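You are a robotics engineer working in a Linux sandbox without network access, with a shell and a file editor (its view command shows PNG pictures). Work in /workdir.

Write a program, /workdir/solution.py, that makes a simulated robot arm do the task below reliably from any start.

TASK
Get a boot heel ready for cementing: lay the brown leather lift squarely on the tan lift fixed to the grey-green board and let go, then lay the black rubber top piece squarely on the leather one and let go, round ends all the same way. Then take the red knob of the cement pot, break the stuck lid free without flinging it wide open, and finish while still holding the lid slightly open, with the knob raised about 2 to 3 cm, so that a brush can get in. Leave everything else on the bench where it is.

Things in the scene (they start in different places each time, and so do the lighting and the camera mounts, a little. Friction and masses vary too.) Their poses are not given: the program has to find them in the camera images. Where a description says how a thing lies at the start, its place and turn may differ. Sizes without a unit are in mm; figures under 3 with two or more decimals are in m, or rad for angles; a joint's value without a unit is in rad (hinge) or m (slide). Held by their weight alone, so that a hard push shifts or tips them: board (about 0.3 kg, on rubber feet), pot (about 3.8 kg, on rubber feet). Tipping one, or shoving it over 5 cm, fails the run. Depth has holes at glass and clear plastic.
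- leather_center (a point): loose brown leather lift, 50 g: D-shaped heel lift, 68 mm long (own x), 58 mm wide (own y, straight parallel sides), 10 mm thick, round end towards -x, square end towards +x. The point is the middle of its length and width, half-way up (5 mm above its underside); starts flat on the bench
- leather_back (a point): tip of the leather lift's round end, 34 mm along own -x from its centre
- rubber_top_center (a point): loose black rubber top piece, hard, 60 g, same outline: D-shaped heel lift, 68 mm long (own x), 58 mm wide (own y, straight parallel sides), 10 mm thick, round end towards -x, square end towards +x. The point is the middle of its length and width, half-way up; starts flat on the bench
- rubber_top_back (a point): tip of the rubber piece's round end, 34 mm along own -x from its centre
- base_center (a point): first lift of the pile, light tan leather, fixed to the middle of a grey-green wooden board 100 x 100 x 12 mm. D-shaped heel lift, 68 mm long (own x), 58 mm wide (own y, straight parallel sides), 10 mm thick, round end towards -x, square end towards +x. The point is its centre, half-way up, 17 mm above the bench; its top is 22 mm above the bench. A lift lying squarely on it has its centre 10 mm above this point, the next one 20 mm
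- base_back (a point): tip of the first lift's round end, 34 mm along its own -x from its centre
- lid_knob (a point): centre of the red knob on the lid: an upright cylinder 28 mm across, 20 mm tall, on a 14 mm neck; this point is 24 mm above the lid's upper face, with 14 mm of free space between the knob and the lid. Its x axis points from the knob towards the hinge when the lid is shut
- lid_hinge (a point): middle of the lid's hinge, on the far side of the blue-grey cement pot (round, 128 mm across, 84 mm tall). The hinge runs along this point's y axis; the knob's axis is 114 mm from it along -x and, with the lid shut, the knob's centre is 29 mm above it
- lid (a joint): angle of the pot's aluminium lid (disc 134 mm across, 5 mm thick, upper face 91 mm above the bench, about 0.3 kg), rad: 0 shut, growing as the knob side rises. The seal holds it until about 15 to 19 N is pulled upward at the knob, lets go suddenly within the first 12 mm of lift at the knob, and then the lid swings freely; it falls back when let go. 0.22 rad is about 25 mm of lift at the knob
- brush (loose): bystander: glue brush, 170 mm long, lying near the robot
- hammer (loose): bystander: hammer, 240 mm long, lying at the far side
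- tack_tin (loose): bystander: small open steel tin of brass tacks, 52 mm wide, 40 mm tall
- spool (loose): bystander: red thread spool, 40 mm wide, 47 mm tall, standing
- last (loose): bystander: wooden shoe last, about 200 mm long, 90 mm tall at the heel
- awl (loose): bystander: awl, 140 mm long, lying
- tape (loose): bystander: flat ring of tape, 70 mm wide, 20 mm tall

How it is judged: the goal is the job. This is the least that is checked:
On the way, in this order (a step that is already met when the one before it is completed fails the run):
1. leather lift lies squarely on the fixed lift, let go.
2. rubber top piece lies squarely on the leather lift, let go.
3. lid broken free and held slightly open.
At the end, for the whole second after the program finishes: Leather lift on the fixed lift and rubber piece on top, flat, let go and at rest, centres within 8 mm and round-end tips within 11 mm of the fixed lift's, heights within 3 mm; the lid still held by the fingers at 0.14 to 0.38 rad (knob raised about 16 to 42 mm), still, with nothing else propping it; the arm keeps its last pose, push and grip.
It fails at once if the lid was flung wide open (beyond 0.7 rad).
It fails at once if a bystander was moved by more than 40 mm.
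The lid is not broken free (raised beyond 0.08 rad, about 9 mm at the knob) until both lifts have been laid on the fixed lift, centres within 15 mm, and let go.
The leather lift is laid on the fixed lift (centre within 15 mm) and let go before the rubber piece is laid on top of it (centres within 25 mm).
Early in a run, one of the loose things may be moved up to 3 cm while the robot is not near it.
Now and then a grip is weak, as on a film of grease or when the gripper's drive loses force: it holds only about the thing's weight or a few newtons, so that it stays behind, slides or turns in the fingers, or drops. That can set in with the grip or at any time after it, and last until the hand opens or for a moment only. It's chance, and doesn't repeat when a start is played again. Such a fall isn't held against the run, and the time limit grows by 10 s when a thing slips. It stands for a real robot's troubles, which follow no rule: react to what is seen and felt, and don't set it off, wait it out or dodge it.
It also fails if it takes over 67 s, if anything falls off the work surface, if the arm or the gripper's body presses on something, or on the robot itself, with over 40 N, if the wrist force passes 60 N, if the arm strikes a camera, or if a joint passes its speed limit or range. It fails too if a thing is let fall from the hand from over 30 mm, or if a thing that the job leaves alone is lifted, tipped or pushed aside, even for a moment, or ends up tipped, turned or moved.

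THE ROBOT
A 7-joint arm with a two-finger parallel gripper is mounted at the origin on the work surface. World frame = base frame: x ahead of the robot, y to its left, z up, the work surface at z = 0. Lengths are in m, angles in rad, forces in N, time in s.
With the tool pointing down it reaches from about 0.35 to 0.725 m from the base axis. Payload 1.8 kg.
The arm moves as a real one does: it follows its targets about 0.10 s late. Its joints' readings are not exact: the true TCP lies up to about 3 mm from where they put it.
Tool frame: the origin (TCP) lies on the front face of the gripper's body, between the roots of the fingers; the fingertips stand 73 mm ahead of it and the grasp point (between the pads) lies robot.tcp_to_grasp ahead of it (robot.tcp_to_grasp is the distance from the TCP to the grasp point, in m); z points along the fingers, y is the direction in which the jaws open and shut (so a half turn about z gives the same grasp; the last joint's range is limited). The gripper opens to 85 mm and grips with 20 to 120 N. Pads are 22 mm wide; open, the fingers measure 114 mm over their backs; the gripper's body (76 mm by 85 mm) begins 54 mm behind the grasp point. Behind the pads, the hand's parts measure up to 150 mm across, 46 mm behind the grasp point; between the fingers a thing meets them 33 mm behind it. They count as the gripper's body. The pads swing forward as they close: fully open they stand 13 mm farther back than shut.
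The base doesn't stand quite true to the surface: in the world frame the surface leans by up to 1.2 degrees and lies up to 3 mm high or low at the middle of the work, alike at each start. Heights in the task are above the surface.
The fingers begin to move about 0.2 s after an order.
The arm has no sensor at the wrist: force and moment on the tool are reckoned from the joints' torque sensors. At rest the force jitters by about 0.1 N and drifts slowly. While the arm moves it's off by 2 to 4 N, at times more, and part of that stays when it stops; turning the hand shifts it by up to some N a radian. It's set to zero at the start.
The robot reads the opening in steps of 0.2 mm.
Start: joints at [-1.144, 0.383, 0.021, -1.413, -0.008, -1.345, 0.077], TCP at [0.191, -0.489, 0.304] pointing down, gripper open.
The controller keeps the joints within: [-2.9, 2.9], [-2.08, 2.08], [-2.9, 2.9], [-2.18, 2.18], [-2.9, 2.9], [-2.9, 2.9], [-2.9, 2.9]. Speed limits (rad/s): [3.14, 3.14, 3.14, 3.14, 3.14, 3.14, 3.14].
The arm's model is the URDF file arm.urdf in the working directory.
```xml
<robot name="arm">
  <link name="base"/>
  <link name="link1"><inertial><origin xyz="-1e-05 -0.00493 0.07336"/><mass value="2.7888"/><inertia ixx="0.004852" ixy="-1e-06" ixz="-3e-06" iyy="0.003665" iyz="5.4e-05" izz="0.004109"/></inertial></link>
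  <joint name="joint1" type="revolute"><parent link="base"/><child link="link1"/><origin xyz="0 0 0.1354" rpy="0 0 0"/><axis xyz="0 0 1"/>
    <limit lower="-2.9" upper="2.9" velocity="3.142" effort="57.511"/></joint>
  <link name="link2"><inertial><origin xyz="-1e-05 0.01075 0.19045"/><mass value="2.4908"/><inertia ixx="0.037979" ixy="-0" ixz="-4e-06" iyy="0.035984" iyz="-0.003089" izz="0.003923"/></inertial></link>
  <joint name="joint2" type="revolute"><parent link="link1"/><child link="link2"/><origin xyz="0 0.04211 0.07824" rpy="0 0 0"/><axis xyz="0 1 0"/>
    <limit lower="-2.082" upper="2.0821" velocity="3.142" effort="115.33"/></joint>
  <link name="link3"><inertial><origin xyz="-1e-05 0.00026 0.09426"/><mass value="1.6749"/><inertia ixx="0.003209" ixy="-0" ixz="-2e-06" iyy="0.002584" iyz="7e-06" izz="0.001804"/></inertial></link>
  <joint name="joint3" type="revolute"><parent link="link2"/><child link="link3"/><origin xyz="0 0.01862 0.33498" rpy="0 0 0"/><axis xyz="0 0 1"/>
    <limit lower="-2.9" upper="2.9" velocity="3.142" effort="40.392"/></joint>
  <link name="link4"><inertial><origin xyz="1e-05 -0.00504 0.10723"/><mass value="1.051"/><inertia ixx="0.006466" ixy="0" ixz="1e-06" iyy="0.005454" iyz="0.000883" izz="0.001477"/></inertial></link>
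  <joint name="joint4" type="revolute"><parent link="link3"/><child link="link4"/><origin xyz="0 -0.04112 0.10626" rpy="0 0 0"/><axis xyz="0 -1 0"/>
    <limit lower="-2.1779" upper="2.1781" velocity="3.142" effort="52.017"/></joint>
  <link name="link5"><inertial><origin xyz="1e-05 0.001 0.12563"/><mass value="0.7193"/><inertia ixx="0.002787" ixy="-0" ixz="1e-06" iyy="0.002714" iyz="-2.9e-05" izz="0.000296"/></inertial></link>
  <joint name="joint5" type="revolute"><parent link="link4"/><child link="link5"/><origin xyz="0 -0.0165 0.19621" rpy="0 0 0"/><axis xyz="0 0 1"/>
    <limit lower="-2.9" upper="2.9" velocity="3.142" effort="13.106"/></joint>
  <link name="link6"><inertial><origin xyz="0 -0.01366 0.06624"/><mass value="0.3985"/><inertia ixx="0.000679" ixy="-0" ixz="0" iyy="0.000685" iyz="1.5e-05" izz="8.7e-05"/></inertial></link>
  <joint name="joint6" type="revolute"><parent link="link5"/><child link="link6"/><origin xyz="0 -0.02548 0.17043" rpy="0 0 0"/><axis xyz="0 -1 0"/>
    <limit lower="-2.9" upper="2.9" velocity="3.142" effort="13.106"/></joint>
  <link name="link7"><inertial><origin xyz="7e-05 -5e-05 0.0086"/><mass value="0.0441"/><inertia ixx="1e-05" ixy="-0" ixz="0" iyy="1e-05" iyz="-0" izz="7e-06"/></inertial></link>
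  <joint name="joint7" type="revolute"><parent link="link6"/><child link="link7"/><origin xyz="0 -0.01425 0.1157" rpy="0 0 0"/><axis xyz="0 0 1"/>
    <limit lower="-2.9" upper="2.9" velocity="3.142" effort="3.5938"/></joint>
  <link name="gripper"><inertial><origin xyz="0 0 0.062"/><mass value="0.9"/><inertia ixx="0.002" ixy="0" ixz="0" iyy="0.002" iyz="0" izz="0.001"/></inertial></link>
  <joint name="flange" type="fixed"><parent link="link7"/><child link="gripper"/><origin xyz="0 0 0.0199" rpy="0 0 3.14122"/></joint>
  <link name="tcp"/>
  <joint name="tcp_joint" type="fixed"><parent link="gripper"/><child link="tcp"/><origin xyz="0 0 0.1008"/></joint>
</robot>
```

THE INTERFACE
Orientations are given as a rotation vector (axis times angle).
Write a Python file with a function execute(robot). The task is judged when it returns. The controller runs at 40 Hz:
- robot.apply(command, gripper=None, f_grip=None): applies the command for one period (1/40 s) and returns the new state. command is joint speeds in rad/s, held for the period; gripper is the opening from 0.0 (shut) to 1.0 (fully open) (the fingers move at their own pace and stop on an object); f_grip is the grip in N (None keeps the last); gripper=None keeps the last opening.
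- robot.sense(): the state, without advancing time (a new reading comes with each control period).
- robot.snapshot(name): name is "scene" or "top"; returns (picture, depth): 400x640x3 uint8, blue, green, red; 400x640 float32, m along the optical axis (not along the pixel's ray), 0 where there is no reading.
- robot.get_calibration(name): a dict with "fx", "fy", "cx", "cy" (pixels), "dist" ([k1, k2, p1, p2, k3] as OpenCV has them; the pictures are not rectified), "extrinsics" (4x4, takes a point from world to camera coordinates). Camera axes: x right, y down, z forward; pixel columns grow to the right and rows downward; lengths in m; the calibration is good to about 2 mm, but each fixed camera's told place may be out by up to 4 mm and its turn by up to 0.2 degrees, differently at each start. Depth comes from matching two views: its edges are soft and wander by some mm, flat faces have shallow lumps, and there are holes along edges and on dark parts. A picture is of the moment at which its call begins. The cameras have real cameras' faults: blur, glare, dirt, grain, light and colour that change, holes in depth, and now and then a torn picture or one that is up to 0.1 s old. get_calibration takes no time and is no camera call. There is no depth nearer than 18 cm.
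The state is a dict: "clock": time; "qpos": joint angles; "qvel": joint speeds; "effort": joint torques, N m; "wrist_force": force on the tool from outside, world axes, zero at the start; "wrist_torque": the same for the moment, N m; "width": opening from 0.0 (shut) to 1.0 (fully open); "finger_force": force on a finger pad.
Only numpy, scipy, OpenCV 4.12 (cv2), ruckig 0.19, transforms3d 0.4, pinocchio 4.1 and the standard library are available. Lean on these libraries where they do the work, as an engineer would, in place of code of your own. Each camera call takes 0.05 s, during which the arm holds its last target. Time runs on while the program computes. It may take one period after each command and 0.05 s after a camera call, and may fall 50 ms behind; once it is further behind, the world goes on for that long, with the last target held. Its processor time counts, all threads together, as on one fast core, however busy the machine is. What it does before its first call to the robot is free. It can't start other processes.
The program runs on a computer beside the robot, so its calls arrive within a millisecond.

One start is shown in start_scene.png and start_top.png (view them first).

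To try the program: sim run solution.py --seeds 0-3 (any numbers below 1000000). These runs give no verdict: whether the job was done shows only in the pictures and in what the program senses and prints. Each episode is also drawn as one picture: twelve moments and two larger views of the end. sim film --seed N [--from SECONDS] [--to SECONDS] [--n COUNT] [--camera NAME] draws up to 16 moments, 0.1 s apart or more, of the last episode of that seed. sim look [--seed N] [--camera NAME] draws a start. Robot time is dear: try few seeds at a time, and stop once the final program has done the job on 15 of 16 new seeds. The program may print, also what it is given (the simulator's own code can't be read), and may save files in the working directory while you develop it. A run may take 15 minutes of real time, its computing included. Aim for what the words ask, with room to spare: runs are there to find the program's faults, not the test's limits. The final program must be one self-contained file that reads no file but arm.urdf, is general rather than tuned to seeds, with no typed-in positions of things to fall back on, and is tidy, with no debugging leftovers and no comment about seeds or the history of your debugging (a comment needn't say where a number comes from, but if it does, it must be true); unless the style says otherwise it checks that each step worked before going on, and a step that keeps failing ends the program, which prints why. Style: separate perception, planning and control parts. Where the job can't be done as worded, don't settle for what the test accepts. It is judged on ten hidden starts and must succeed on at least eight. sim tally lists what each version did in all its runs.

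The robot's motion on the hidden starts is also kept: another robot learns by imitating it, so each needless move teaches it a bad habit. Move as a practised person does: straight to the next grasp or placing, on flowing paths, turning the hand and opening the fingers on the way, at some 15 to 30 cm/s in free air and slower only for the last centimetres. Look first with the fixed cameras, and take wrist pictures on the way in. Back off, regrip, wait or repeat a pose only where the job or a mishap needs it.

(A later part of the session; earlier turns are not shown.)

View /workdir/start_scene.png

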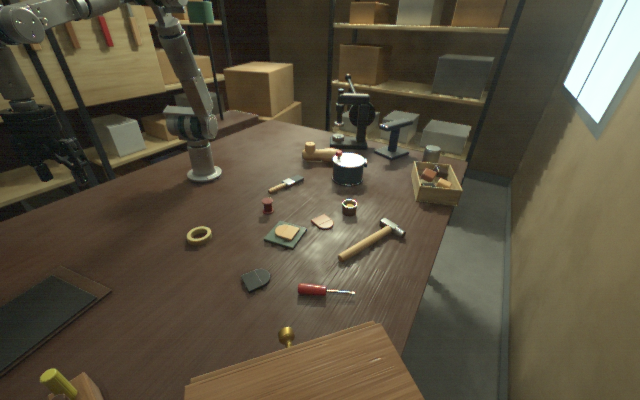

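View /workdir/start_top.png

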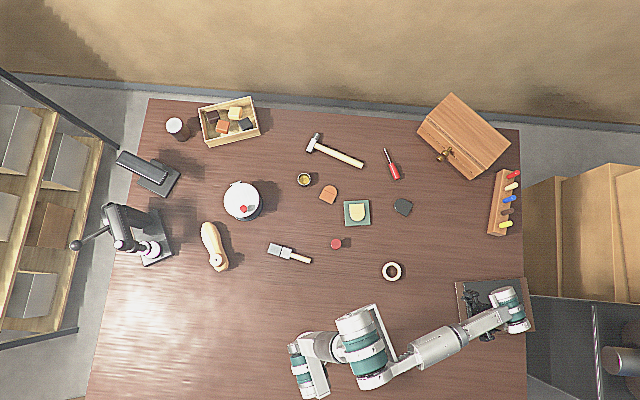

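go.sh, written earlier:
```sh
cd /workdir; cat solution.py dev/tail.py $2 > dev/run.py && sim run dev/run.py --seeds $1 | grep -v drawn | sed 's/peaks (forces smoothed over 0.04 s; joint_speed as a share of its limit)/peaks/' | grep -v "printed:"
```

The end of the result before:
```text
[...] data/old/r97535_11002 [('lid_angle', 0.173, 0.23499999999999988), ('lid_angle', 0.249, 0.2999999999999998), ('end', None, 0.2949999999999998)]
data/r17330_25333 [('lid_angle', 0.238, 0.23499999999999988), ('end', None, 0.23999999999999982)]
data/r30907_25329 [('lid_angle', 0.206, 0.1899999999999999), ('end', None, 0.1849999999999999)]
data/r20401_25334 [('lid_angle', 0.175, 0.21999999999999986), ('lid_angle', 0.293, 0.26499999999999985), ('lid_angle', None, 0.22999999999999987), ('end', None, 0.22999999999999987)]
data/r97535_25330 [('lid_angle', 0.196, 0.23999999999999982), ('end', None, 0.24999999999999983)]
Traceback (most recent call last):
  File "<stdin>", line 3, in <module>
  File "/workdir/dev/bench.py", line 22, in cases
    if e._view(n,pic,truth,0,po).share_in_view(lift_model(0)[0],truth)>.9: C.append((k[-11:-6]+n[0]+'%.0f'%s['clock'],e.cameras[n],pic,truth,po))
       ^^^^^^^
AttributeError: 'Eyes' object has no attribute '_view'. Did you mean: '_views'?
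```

```bash
cd /workdir && cat -n solution.py | sed -n 1,560p
```

```bash
cd /workdir && cat -n solution.py | sed -n 560,1200p
```

```bash
cd /workdir && cat dev/go.sh dev/tail.py dev/an.py dev/t15.py dev/tr.py; ls data
```

```text
     1	"""Stack two heel lifts on the fixed one, then hold the cement pot's lid ajar.
     2	
     3	Parts: perception (pictures -> poses), planning (poses -> grasps and strokes),
     4	control (strokes -> joint speeds) and the job, which runs the steps and checks each one.
     5	
     6	Units are m, rad, N and s. Poses are in the bench frame, whose z = 0 is the bench top.
     7	A thing's pose is (x, y, yaw). The hand's pose is (x, y, z, yaw, pitch, swivel): the point
     8	where the shut fingertips meet, the hand's turn (the jaws close across the yaw direction)
     9	and the angle of the third joint, which swings the elbow aside.
    10	"""
    11	import copy
    12	import math
    13	from dataclasses import dataclass
    14	
    15	import cv2
    16	import numpy as np
    17	import pinocchio as pin
    18	import ruckig
    19	from scipy.ndimage import gaussian_filter1d
    20	from scipy.spatial.transform import Rotation
    21	
    22	# The things
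    23	LIFT_LENGTH, LIFT_WIDTH, LIFT_THICK = 0.068, 0.058, 0.010
    24	LIFT_CENTROID = 0.0028              # from the centre towards the square end
    25	STEADY_OFFSET = 0.022               # a lift this near the stack's middle lies flat on it
    26	BOARD_SIDE, BOARD_THICK = 0.100, 0.012
    27	BASE_TOP = BOARD_THICK + LIFT_THICK
    28	POT_RADIUS, LID_RADIUS, LID_THICK, LID_TOP = 0.064, 0.067, 0.005, 0.091
    29	KNOB_RADIUS, KNOB_TALL, KNOB_HEIGHT = 0.014, 0.020, 0.115
    30	KNOB_TO_HINGE, LID_TO_HINGE, HINGE_HEIGHT = 0.114, 0.070, 0.086
    31	
    32	# The robot
    33	PERIOD = 1 / 40
    34	ARM_LAG = 0.10
    35	START_JOINTS = np.array([-1.144, 0.383, 0.021, -1.413, -0.008, -1.345, 0.077])
    36	TCP_TO_TIP = 0.073
    37	FULL_OPENING, PAD_WIDTH, FINGER_THICK = 0.085, 0.022, 0.0145
    38	LINKAGE_HEIGHT, LINKAGE_REACH = 0.036, 0.035    # above the fingertips, beyond the pad's face
    39	REACH = (0.33, 0.76)
    40	# Round parts of the wrist whose outlines the top camera sees: the joint whose axis they surround,
    41	# their extent along it, their radius, and the colour (blue, green, red) that sets them off from wood.
    42	PALE, TEAL = (0.8, 0.7, -0.7), (0.5, 0.5, -1.0)
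    43	WRIST_DRUMS = [(6, 0.056, 0.071, 0.028, PALE), (6, 0.035, 0.048, 0.026, TEAL),
    44	               (6, 0.006, 0.016, 0.0274, TEAL), (6, -0.020, -0.010, 0.0278, PALE)]
    45	FOREARM_TUBE = [(5, start, start + 0.018, 0.029, PALE) for start in (-0.072, -0.054, -0.036, -0.018)]
    46	
    47	# The job
    48	FREE_SPEED, CLOSE_SPEED, TOUCH_SPEED, TURN_SPEED = 0.28, 0.10, 0.025, 2.0
    49	LOOK_HEIGHT = 0.085                 # from here up, the hand does not hide what lies below it
    50	TIP_GAP = 0.002                     # fingertips above a gripped lift's underside
    51	LIFT_GRIP, KNOB_GRIP = 40.0, 80.0
    52	KNOB_OPENING = 0.056
    53	SQUEEZE = 0.014                     # the fingers are ordered this much narrower than the thing
    54	LID_AJAR, LID_BAND = 0.22, 0.04
    55	LID_GIVE = 0.015                    # the lid lags the hand by this angle, as arm and pads give
    56	CENTRE_TOLERANCE, TIP_TOLERANCE = 0.0055, 0.008
    57	TRIES = 5
    58	
    59	
    60	class JobError(Exception):
    61	    """A step cannot be done; the message says why."""
    62	
    63	
    64	class Mishap(Exception):
    65	    """A try at a step went wrong, and the step can be tried again."""
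    66	
    67	
    68	def wrap(angle):
    69	    return (angle + np.pi) % (2 * np.pi) - np.pi
    70	
    71	
    72	def heading(yaw):
    73	    return np.array([math.cos(yaw), math.sin(yaw)])
    74	
    75	
    76	def to_local(x, y, pose):
    77	    """Coordinates along and across a thing at pose."""
    78	    x, y, c, s = x - float(pose[0]), y - float(pose[1]), math.cos(pose[2]), math.sin(pose[2])
    79	    return c * x + s * y, c * y - s * x
    80	
    81	
    82	def bench_frame(plane):
    83	    """Rotation and origin, in the world, of the frame on the plane z = a x + b y + c."""
    84	    rotation = Rotation.align_vectors([[-plane[0], -plane[1], 1]], [[0, 0, 1]])[0]
    85	    return rotation.as_matrix(), np.array([0, 0, plane[2]])
    86	
    87	
    88	def pad_setback(opening):
    89	    """How far the fingertips stand back from their shut position (they swing on 57.5 mm links)."""
    90	    return 0.0572 - math.sqrt(0.0575 ** 2 - (opening / 2 - 0.0055) ** 2)
    91	
    92	
    93	# ======================================================================== perception
    94	
    95	def lift_outline(x, y):
    96	    """Signed distance to the D-shaped outline."""
    97	    arc_x = (LIFT_WIDTH - LIFT_LENGTH) / 2
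    98	    return np.maximum(np.hypot(np.minimum(x - arc_x, 0), y) - LIFT_WIDTH / 2, x - LIFT_LENGTH / 2)
    99	
   100	
   101	def box_outline(length, width):
   102	    return lambda x, y: np.maximum(np.abs(x) - length / 2, np.abs(y) - width / 2)
   103	
   104	
   105	def disc_outline(radius):
   106	    return lambda x, y: np.hypot(x, y) - radius
   107	
   108	
   109	@dataclass
   110	class Prism:
   111	    """An upright solid. Without a pose of its own it stands at the pose being fitted."""
   112	    outline: object
   113	    bottom: float
   114	    top: float
   115	    pose: object = None
   116	
   117	
   118	def lift_model(bottom, pose=None):
   119	    return [Prism(lift_outline, bottom, bottom + LIFT_THICK, pose)]
   120	
   121	
   122	def base_model(pose=None):
   123	    return [Prism(box_outline(BOARD_SIDE, BOARD_SIDE), 0, BOARD_THICK, pose)] + lift_model(BOARD_THICK, pose)
   124	
   125	
   126	def pot_model(pose=None):
   127	    return [Prism(disc_outline(POT_RADIUS), 0, LID_TOP - LID_THICK, pose),
   128	            Prism(disc_outline(LID_RADIUS), LID_TOP - LID_THICK, LID_TOP, pose)]
   129	
   130	
   131	@dataclass
   132	class Posture:
   133	    """Where the arm is, by its own readings."""
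   134	    hand: np.ndarray
   135	    opening: float
   136	    joints: dict                # joint number: (origin, axis)
   137	
   138	    def solids(self):
   139	        """Prisms that cover the fingers, their linkage, the gripper's body and the arm's links."""
   140	        pose, tips = self.hand[[0, 1, 3]], self.hand[2] + pad_setback(self.opening)
   141	        finger, middle = box_outline(PAD_WIDTH, FINGER_THICK), (self.opening + FINGER_THICK) / 2
   142	        solids = [Prism(lambda x, y: finger(x, np.abs(y) - middle), tips, tips + 0.045, pose),
   143	                  Prism(box_outline(0.030, self.opening + 2 * LINKAGE_REACH), tips + LINKAGE_HEIGHT, tips + 0.11, pose),
   144	                  Prism(disc_outline(0.038), tips + 0.11, tips + 0.17, pose)]
   145	        at, (wrist, wrist_axis) = {number: joint[0] for number, joint in self.joints.items()}, self.joints[6]
   146	        for one, other, radius in ((at[2], at[3], 0.075), (at[3], at[4], 0.075), (at[4], at[5], 0.033),
   147	                                   (at[5], wrist + 0.025 * wrist_axis, 0.028),
   148	                                   (wrist - 0.01 * wrist_axis, wrist + 0.055 * wrist_axis, 0.032)):
   149	            for x, y, z in np.linspace(one, other, 2 + int(np.linalg.norm(other - one) / radius)):
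   150	                solids.append(Prism(disc_outline(radius), z, z, (x, y, 0)))
   151	        return solids
   152	
   153	
   154	@dataclass
   155	class Picture:
   156	    colour: np.ndarray
   157	    depth: np.ndarray
   158	
   159	    @classmethod
   160	    def merged(cls, frames):
   161	        """Average of several frames; of three or more, each pixel's extremes are left out."""
   162	        colours = np.array([frame[0] for frame in frames])
   163	        depths = np.array([frame[1] for frame in frames])
   164	        total, count = colours.sum(0, dtype=np.float32), len(frames)
   165	        if count >= 3:
   166	            total, count = total - colours.max(0) - colours.min(0), count - 2
   167	        return cls(total / count, depths.sum(0) / np.maximum((depths > 0).sum(0, dtype=np.float32), 1))
   168	
   169	
   170	class Camera:
   171	    """Geometry of one fixed camera, in the world frame until it is moved into another."""
   172	
   173	    def __init__(self, calibration):
   174	        c = calibration
   175	        self.matrix = np.array([[c["fx"], 0, c["cx"]], [0, c["fy"], c["cy"]], [0, 0, 1]])
   176	        self.distortion = np.asarray(c["dist"], float)
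   177	        extrinsics = np.asarray(c["extrinsics"], float)
   178	        self.rotation = extrinsics[:3, :3].T
   179	        self.position = -self.rotation @ extrinsics[:3, 3]
   180	        grid = np.dstack(np.meshgrid(np.arange(82) * 8 - 4.5, np.arange(52) * 8 - 4.5))
   181	        coarse = cv2.undistortPoints(grid.reshape(-1, 1, 2), self.matrix, self.distortion).reshape(grid.shape)
   182	        rays = cv2.resize(coarse, None, fx=8, fy=8)[8:-8, 8:-8]
   183	        self.rays = np.dstack([rays, np.ones(rays.shape[:2])]).astype(np.float32)
   184	
   185	    def in_frame(self, rotation, origin):
   186	        moved = copy.copy(self)
   187	        moved.rotation, moved.position = rotation.T @ self.rotation, rotation.T @ (self.position - origin)
   188	        return moved
   189	
   190	    def directions(self, window):
   191	        return self.rays[window] @ self.rotation.T.astype(np.float32)
   192	
   193	    def points(self, picture, window=np.s_[:, :]):
   194	        depth = picture.depth[window]
   195	        return (self.directions(window) * depth[..., None] + self.position.astype(np.float32))[depth > 0]
   196	
   197	    def project(self, points):
   198	        local = (np.reshape(points, (-1, 3)) - self.position) @ self.rotation
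   199	        return cv2.projectPoints(local, np.zeros(3), np.zeros(3), self.matrix, self.distortion)[0][:, 0]
   200	
   201	    def window(self, centre, radius):
   202	        """The pixels that cover a level circle."""
   203	        pixels = self.project([np.add(centre, (*radius * heading(a), 0)) for a in np.arange(12) * np.pi / 6])
   204	        (u0, v0), (u1, v1) = np.maximum(pixels.min(0) - 2, 0).astype(int), (pixels.max(0) + 4).astype(int)
   205	        return np.s_[v0:v1, u0:u1]
   206	
   207	    def bench_plane(self, picture):
   208	        """(a, b, c) of the bench top z = a x + b y + c, from depth."""
   209	        p = self.points(picture, np.s_[::2, ::2]).astype(float)
   210	        p = p[(np.hypot(p[:, 0], p[:, 1]) < 0.8) & (p[:, 0] > 0.15) & (np.abs(p[:, 2]) < 0.035)]
   211	        if len(p) < 500:
   212	            raise JobError("a camera gives no depth on the bench")
   213	        design, near = np.c_[p[:, :2], np.ones(len(p))], np.ones(len(p), bool)
   214	        for band in (0.010, 0.006, 0.005, 0.005, 0.005):
   215	            plane = np.linalg.solve(design[near].T @ design[near], design[near].T @ p[near, 2])
   216	            near = np.abs(design @ plane - p[:, 2]) < band
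   217	        return plane
   218	
   219	
   220	@dataclass
   221	class Fit:
   222	    pose: np.ndarray
   223	    information: np.ndarray     # inverse covariance of x, y and yaw
   224	    match: float                # how much better the picture is explained with the thing than without
   225	    colour: np.ndarray          # of its top face
   226	
   227	
   228	class Patch:
   229	    """The part of a picture around a point, to which solid models are fitted.
   230	
   231	    A model is drawn as one soft mask per face. The faces' colours are solved for, so the
   232	    lighting need not be known, and residuals are whitened, so shadows count for little.
   233	    """
   234	    PROBES = np.diag([5e-4, 5e-4, 0.015])
   235	
   236	    def __init__(self, camera, picture, centre, radius):
   237	        window = camera.window(centre, radius)
   238	        direction = camera.directions(window)
   239	        self.slope = np.moveaxis(direction[..., :2] / direction[..., 2:], -1, 0)
   240	        self.foot = (camera.position[:2, None, None] - self.slope * camera.position[2]).astype(np.float32)
   241	        x, y = self._at_height(centre[2]) - np.float32(centre[:2])[:, None, None]
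   242	        self.pixel = float(max(np.hypot(np.diff(x, axis=k), np.diff(y, axis=k)).mean() for k in (0, 1)))
   243	        self.used = np.hypot(x, y) < radius
   244	        self.image = cv2.GaussianBlur(picture.colour[window], (0, 0), 0.5).astype(float)
   245	        self.background = [(x / radius) ** i * (y / radius) ** j for i in range(3) for j in range(3 - i)]
   246	        view = self.slope.mean((1, 2))
   247	        self.lean = float(np.linalg.norm(view))
   248	        self.sideways = (x * view[1] - y * view[0]) / (self.lean * radius)
   249	
   250	    def _at_height(self, z):
   251	        return self.foot + np.float32(z) * self.slope
   252	
   253	    def _distances(self, prism, pose):
   254	        """From each pixel's ray to the prism's top face, and to the whole prism."""
   255	        levels = np.linspace(prism.top, prism.bottom, 2 + int((prism.top - prism.bottom) * self.lean / 0.006))
   256	        distances = [prism.outline(*to_local(*self._at_height(z), pose)) for z in levels]
   257	        return distances[0], np.min(distances, 0)
   258	
   259	    def _faces(self, prism, pose):
   260	        """The prism's silhouette, and masks for its top, its sides, their shading and edge blur."""
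   261	        to_top, to_whole = (d / self.pixel for d in self._distances(prism, pose))
   262	        top, whole, wide = (np.clip(0.5 - d, 0, 1) for d in (to_top, to_whole, to_top / 4))
   263	        return whole, [top, whole - top, (whole - top) * self.sideways, wide - top]
   264	
   265	    def _draw(self, model, pose, fixed):
   266	        """Pixels by masks. Later prisms hide earlier ones; fixed keeps the faces that do not move."""
   267	        masks = self.background
   268	        for index, prism in enumerate(model):
   269	            if prism.pose is not None and index not in fixed:
   270	                fixed[index] = self._faces(prism, prism.pose)
   271	            whole, faces = fixed.get(index) or self._faces(prism, pose)
   272	            masks = [mask * (1 - whole) for mask in masks] + faces
   273	        return cv2.GaussianBlur(np.dstack(masks), (5, 5), 0.85)[self.used].astype(float)
   274	
   275	    @staticmethod
   276	    def _colour_solver(masks, weight):
   277	        weighted = masks.T * weight
   278	        return np.linalg.solve(weighted @ masks + 1e-3 * np.eye(masks.shape[1]), weighted)
   279	
   280	    def ignore(self, prisms, margin=0.005):
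   281	        for prism in prisms:
   282	            self.used &= self._distances(prism, prism.pose)[1] > margin
   283	        return self
   284	
   285	    def share_in_view(self, prism, pose):
   286	        return self.used[self._distances(prism, pose)[0] < 0].mean()
   287	
   288	    def misfits(self, model, poses):
   289	        pixels, fixed, misfits = self.image[self.used], {}, []
   290	        for pose in poses:
   291	            masks = self._draw(model, pose, fixed)
< truncated lines 292-313 >
...en for probe in probes]
   314	            slopes = np.array([slope - masks @ (solver @ slope) for slope in slopes])
   315	            weighted = slopes * weight[:, None]
   316	            hessian = np.einsum("inc,jnc->ij", weighted, slopes) + 1e-3 * np.eye(len(probes))
   317	            step = np.linalg.solve(hessian, np.einsum("inc,nc->i", weighted, residual))
   318	            pose += step / max(1, np.abs(step).max() / 8) @ probes
   319	            weight = 1 / (1 + (residual ** 2).sum(1) / 12)
   320	            if np.abs(step).max() < 0.15:
   321	                break
   322	        without = self.misfits([prism for prism in model if prism.pose is not None], [pose])[0]
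   323	        bias = 0.0004 + 0.0008 * self.lean      # an oblique view turns errors of height into errors of place
   324	        covariance = 9 * probes.T @ np.linalg.inv(hessian) @ probes + np.diag([bias, bias, 0.008]) ** 2
   325	        return Fit(pose, np.linalg.inv(covariance), without - self.misfits(model, [pose])[0], colours[-4])
   326	
   327	
   328	def fit_any_turn(patches, model, xy, likely_yaw=None):
   329	    """Fit a model ending in a lift, near xy and at any yaw, in each of the patches."""
   330	    scenery = [prism for prism in model if prism.pose is not None]
   331	    blob = scenery + [Prism(disc_outline(LIFT_LENGTH / 2), model[-1].bottom, model[-1].top)]
   332	    yaws, starts = np.arange(24) * np.pi / 12, []
   333	    for patch in patches:
   334	        middle = patch.fit(blob, (*xy, 0), turn=False, rounds=6).pose[:2]
   335	        starts.append([(*(middle - LIFT_CENTROID * heading(yaw)), yaw) for yaw in yaws])
   336	    doubt = 0 * yaws if likely_yaw is None else 0.3 * np.minimum(wrap(yaws - likely_yaw) ** 2, 1)
   337	    misfit = doubt + sum(patch.misfits(model, poses) for patch, poses in zip(patches, starts))
   338	    rivals = (misfit <= np.minimum(np.roll(misfit, 1), np.roll(misfit, -1))) & (misfit < misfit.min() + 0.6)
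   339	    tries = {k: [patch.fit(model, poses[k]) for patch, poses in zip(patches, starts)] for k in np.flatnonzero(rivals)}
   340	    return tries[max(tries, key=lambda k: sum(fit.match for fit in tries[k]) - doubt[k])]
   341	
   342	
   343	def shifted(pose, reach, step):
   344	    """Poses on a grid of shifts around pose."""
   345	    steps = np.arange(-round(reach / step), round(reach / step) + 1) * step
   346	    return [pose + (x, y, 0) for x in steps for y in steps if math.hypot(x, y) < reach + step / 2]
   347	
   348	
   349	def fuse(fits):
   350	    """The pose that best agrees with fits from several cameras."""
   351	    first = fits[0].pose
   352	    offsets = [np.r_[fit.pose[:2] - first[:2], wrap(fit.pose[2] - first[2])] for fit in fits]
   353	    return first + np.linalg.solve(sum(fit.information for fit in fits),
   354	                                   sum(fit.information @ offset for fit, offset in zip(fits, offsets)))
   355	
   356	
   357	def wrist_error(camera, picture, posture):
   358	    """How far (x, y) the wrist is seen from where the arm's readings put it; None if it is not made out."""
   359	    across = np.arange(-0.016, 0.0161, 0.0005)
   360	    shifts = np.dstack(np.meshgrid(*[np.arange(-0.011, 0.0111, 0.00025)] * 2)).reshape(-1, 2)
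   361	
   362	    def votes(part, side):
   363	        """How well each shift puts one side of a round part on an edge, from 0 to 1."""
   364	        joint, start, stop, radius, tint = part
   365	        origin, axis = posture.joints[joint]
   366	        line = origin + np.linspace(start, stop, 8)[:, None] * axis
   367	        normal = np.cross(line[4] - camera.position, axis)
   368	        normal *= (side or np.sign(normal[:2] @ origin[:2])) / np.linalg.norm(normal)
   369	        pixels = camera.project(line[:, None] + (radius + across)[:, None] * normal).reshape(8, -1, 2)
   370	        profile = cv2.remap(picture.colour, np.float32(pixels), None, cv2.INTER_CUBIC).mean(0) @ tint
   371	        edge = np.maximum(-gaussian_filter1d(profile, 3, order=1), 0)
   372	        return np.interp(shifts @ normal[:2], across, edge / (edge.max() + 0.3))
   373	
   374	    far_side = np.mean([votes(drum, 0) for drum in WRIST_DRUMS], 0)
   375	    flanks = np.mean([votes(tube, side) for tube in FOREARM_TUBE for side in (1, -1)], 0)
   376	    best = np.argmax(far_side + flanks - (shifts ** 2).sum(1) / 0.025 ** 2)
   377	    return shifts[best] if min(far_side[best], flanks[best]) > 0.35 else None
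   378	
   379	
   380	def lid_angle(camera, picture, knob):
   381	    """The angle at which the lid's rim lies best on edges of the picture; None if it is not made out."""
   382	    angles = np.arange(-0.06, 0.5, 0.005)
   383	    around = np.linspace(-np.pi, np.pi, 48, endpoint=False)
   384	    lever, side = LID_RADIUS * (1 + np.cos(around)) + LID_TO_HINGE - LID_RADIUS, LID_RADIUS * np.sin(around)
   385	    inward, over = heading(knob[2]), LID_TOP - LID_THICK / 2 - HINGE_HEIGHT
   386	    sin, cos = np.sin(angles)[:, None], np.cos(angles)[:, None]
   387	    along, z = KNOB_TO_HINGE - lever * cos + over * sin, HINGE_HEIGHT + lever * sin + over * cos
   388	    rim = np.dstack([knob[0] + along * inward[0] - side * inward[1], knob[1] + along * inward[1] + side * inward[0], z])
   389	    pixels = np.float32(camera.project(rim)).reshape(len(angles), -1, 2)
   390	    normal = (np.roll(pixels, 1, 1) - np.roll(pixels, -1, 1))[..., ::-1] * np.float32([1, -1])
   391	    normal /= np.linalg.norm(normal, axis=2, keepdims=True)
   392	    image = cv2.GaussianBlur(picture.colour, (0, 0), 0.7)
   393	    outer, inner = (cv2.remap(image, pixels + k * normal, None, cv2.INTER_LINEAR) for k in (1, -1))
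   394	    edge = np.linalg.norm(outer - inner, axis=2)[:, lever > 0.045]
   395	    score = gaussian_filter1d((edge / (edge.max(0) + 10)).mean(1), 2)
   396	    return float(angles[score.argmax()]) if score.max() > 0.4 else None
   397	
   398	
   399	class BenchMap:
   400	    """Bird's-eye grids of height and colour, for finding roughly where things are."""
   401	    CELL = 0.004
   402	    X, Y = np.meshgrid(np.arange(0.0, 0.86, CELL), np.arange(-0.66, 0.66, CELL), indexing="ij")
   403	    DEPTH_WEIGHT = {"top": 1.0, "scene": 4.0}
   404	
   405	    def __init__(self, cameras, pictures):
   406	        """The colour comes from the first of the pictures, the heights from all."""
   407	        self.total, self.count = np.zeros((2, *self.X.shape), np.float32)
   408	        for name, picture in pictures.items():
   409	            p = cameras[name].points(picture)
   410	            i, j = np.rint((p[:, :2] - (self.X[0, 0], self.Y[0, 0])) / self.CELL).astype(int).T
   411	            keep = (i >= 0) & (i < self.X.shape[0]) & (j >= 0) & (j < self.X.shape[1]) & (np.abs(p[:, 2] - 0.07) < 0.09)
   412	            cells = i[keep] * self.X.shape[1] + j[keep]
   413	            for grid, values in ((self.total, p[keep, 2]), (self.count, None)):
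   414	                grid += self.DEPTH_WEIGHT[name] * np.bincount(cells, values, self.X.size).reshape(self.X.shape)
   415	        name = next(iter(pictures))
   416	        cells = [(90, 110), (90, 220), (180, 110), (180, 220)]
   417	        pixels = cameras[name].project([(self.X[cell], self.Y[cell], LIFT_THICK) for cell in cells])
   418	        warp = cv2.getPerspectiveTransform(np.float32(pixels), np.float32([cell[::-1] for cell in cells]))
   419	        self.colour = cv2.warpPerspective(pictures[name].colour, warp, self.X.shape[::-1])
   420	
   421	    @classmethod
   422	    def kernel(cls, outer, inner=-1.0):
   423	        n = int(outer / cls.CELL)
   424	        radius = np.hypot(*np.mgrid[-n:n + 1, -n:n + 1]) * cls.CELL
   425	        return ((radius <= outer) & (radius > inner)).astype(np.uint8)
   426	
   427	    def mean(self, grid, *ring):
   428	        kernel = self.kernel(*ring).astype(np.float32)
   429	        return cv2.filter2D(grid, -1, kernel / kernel.sum())
   430	
   431	    def height(self, *ring):
   432	        count = self.mean(self.count, *ring)
   433	        return np.where(count > 1e-3, self.mean(self.total, *ring) / np.maximum(count, 1e-3), 0)
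   434	
   435	    def contrast(self):
   436	        """Colour of a lift-sized spot less that of its surroundings."""
   437	        return self.mean(self.colour, 0.026) - self.mean(self.colour, 0.056, 0.044)
   438	
   439	    def distance(self, xy):
   440	        return np.hypot(self.X - xy[0], self.Y - xy[1])
   441	
   442	    def peaks(self, score, count):
   443	        reach = self.distance((0, 0))
   444	        score = np.where((reach > REACH[0]) & (reach < REACH[1]) & (self.X > 0.15), score, 0)
   445	        for _ in range(count):
   446	            best = score.argmax()
   447	            if score.flat[best] <= 0:
   448	                return
   449	            xy = np.array([self.X.flat[best], self.Y.flat[best]])
   450	            yield xy
   451	            score[self.distance(xy) < 0.045] = 0
   452	
   453	
   454	def bell(value, middle, spread):
   455	    return np.exp(-0.5 * ((value - middle) / spread) ** 2)
   456	
   457	
   458	@dataclass
   459	class Piece:
   460	    """A loose lift, as last seen."""
   461	    name: str
   462	    pose: np.ndarray
   463	    seen: dict                  # camera name: Fit, while it lies flat on the bench
   464	    colour: np.ndarray          # in the top camera, at the start
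   465	    bottom: float = 0.0         # height of its underside
   466	
   467	    def sighted(self, fits):
   468	        """Take on the pose that some of the cameras now see."""
   469	        change = fuse(list(fits.values())) - self.pose
   470	        self.pose = self.pose + change
   471	        for name, fit in self.seen.items():
   472	            fit.pose = fits[name].pose if name in fits else fit.pose + change
   473	
   474	
   475	class Eyes:
   476	    """Finds and measures things with the two fixed cameras."""
   477	    SURE, LEAST = 2.3, 1.0      # match per camera
   478	
   479	    def __init__(self, robot):
   480	        self.robot = robot
   481	        self.cameras = {name: Camera(robot.get_calibration(name)) for name in ("top", "scene")}
   482	        self.plane = self.heights = self.base = self.lid = self.knob = None
   483	        self.pieces, self.laid = [], []
   484	
   485	    def picture(self, name, frames=1):
   486	        return Picture.merged([self.robot.snapshot(name) for _ in range(frames)])
   487	
   488	    def pictures(self, frames=3):
   489	        """From both cameras, with more frames of a grainy one."""
   490	        pictures = {}
   491	        for name in self.cameras:
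   492	            shots = [self.robot.snapshot(name) for _ in range(frames)]
   493	            if np.median(cv2.absdiff(shots[0][0], shots[-1][0])[::4, ::4]) > 9:
   494	                shots += [self.robot.snapshot(name) for _ in range(frames)]
   495	            pictures[name] = Picture.merged(shots)
   496	        return pictures
   497	
   498	    def _patches(self, pictures, centre, radius):
   499	        return [Patch(self.cameras[name], picture, centre, radius) for name, picture in pictures.items()]
   500	
   501	    def _scenery(self, xy, below):
   502	        """The board and the lifts on it, if they are near xy and no higher than below."""
   503	        if np.linalg.norm(xy[:2] - self.base[:2]) > 0.14:
   504	            return []
   505	        stack = base_model(self.base) + [lift_model(piece.bottom, piece.pose)[0] for piece in self.laid]
   506	        return [prism for prism in stack if prism.top <= max(below, BOARD_THICK) + 0.005]
   507	
   508	    def _first_fitting(self, what, places, fit_at):
   509	        """The fits at the first place where the match is sure, or else the best passable ones."""
   510	        best, best_match = None, self.LEAST
   511	        for xy in places:
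   512	            fits = fit_at(xy)
   513	            match = np.mean([fit.match for fit in fits])
   514	            if match > best_match:
   515	                best, best_match = fits, match
   516	            if match > self.SURE:
   517	                break
   518	        if best is None:
   519	            raise JobError(f"cannot find the {what}")
   520	        return best
   521	
   522	    def survey(self):
   523	        """Find the bench top and everything the job needs."""
   524	        pictures = self.pictures()
   525	        planes = {name: camera.bench_plane(pictures[name]) for name, camera in self.cameras.items()}
   526	        self.cameras = {name: camera.in_frame(*bench_frame(planes[name])) for name, camera in self.cameras.items()}
   527	        self.plane = 0.35 * planes["top"] + 0.65 * planes["scene"]
   528	        self.base = self._find_base(pictures)
   529	        chart = BenchMap(self.cameras, pictures)
   530	        self.heights = chart.height(0.005)
   531	        self.pieces = self._find_pieces(chart, pictures)
   532	        self._find_pot(chart, pictures["top"])
   533	
   534	    def _find_base(self, pictures):
   535	        """Also shifts the cameras, whose told places are a little out, to agree on the fixed lift."""
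   536	        chart = BenchMap(self.cameras, pictures)
   537	        green = chart.colour[..., 1] - chart.colour[..., 2]
   538	        score = (bell(chart.height(0.022), BASE_TOP, 0.006) * bell(chart.height(0.048, 0.040), BOARD_THICK, 0.005)
   539	                 * (chart.mean(green, 0.048, 0.038) - chart.mean(green, 0.09, 0.075)))
   540	        fits = self._first_fitting("fixed lift", chart.peaks(score, 3), lambda xy: fit_any_turn(
   541	            self._patches(pictures, (*xy, BOARD_THICK), 0.08), base_model(), xy))
   542	        middle = np.mean([fit.pose[:2] for fit in fits], 0)
   543	        for camera, fit in zip(self.cameras.values(), fits):
   544	            camera.position[:2] += middle - fit.pose[:2]
   545	            fit.pose[:2] = middle
   546	        return fuse(fits)
   547	
   548	    def _find_pieces(self, chart, pictures):
   549	        blue, green, red = cv2.split(chart.contrast())
   550	        flat = (bell(chart.height(0.022), LIFT_THICK, 0.0045) * bell(chart.height(0.048, 0.040).clip(0.002), 0.002, 0.005)
   551	                * (chart.distance(self.base) > 0.07))
   552	        pieces = []
   553	        for name, likeness in (("leather lift", red - blue), ("rubber top piece", (green - red) * (green < 25))):
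   554	            top, scene = self._first_fitting(name, chart.peaks(flat * likeness, 4), lambda xy: fit_any_turn(
   555	                self._patches(pictures, (*xy, LIFT_THICK), 0.058), lift_model(0), xy))
   556	            pieces.append(Piece(name, fuse([top, scene]), {"top": top, "scene": scene}, top.colour))
   557	            flat = flat * (chart.distance(top.pose) > 0.05)
   558	        if pieces[0].colour[2] <= pieces[1].colour[2]:
   559	            raise JobError("cannot tell the leather lift from the rubber top piece")
   560	        return pieces
```

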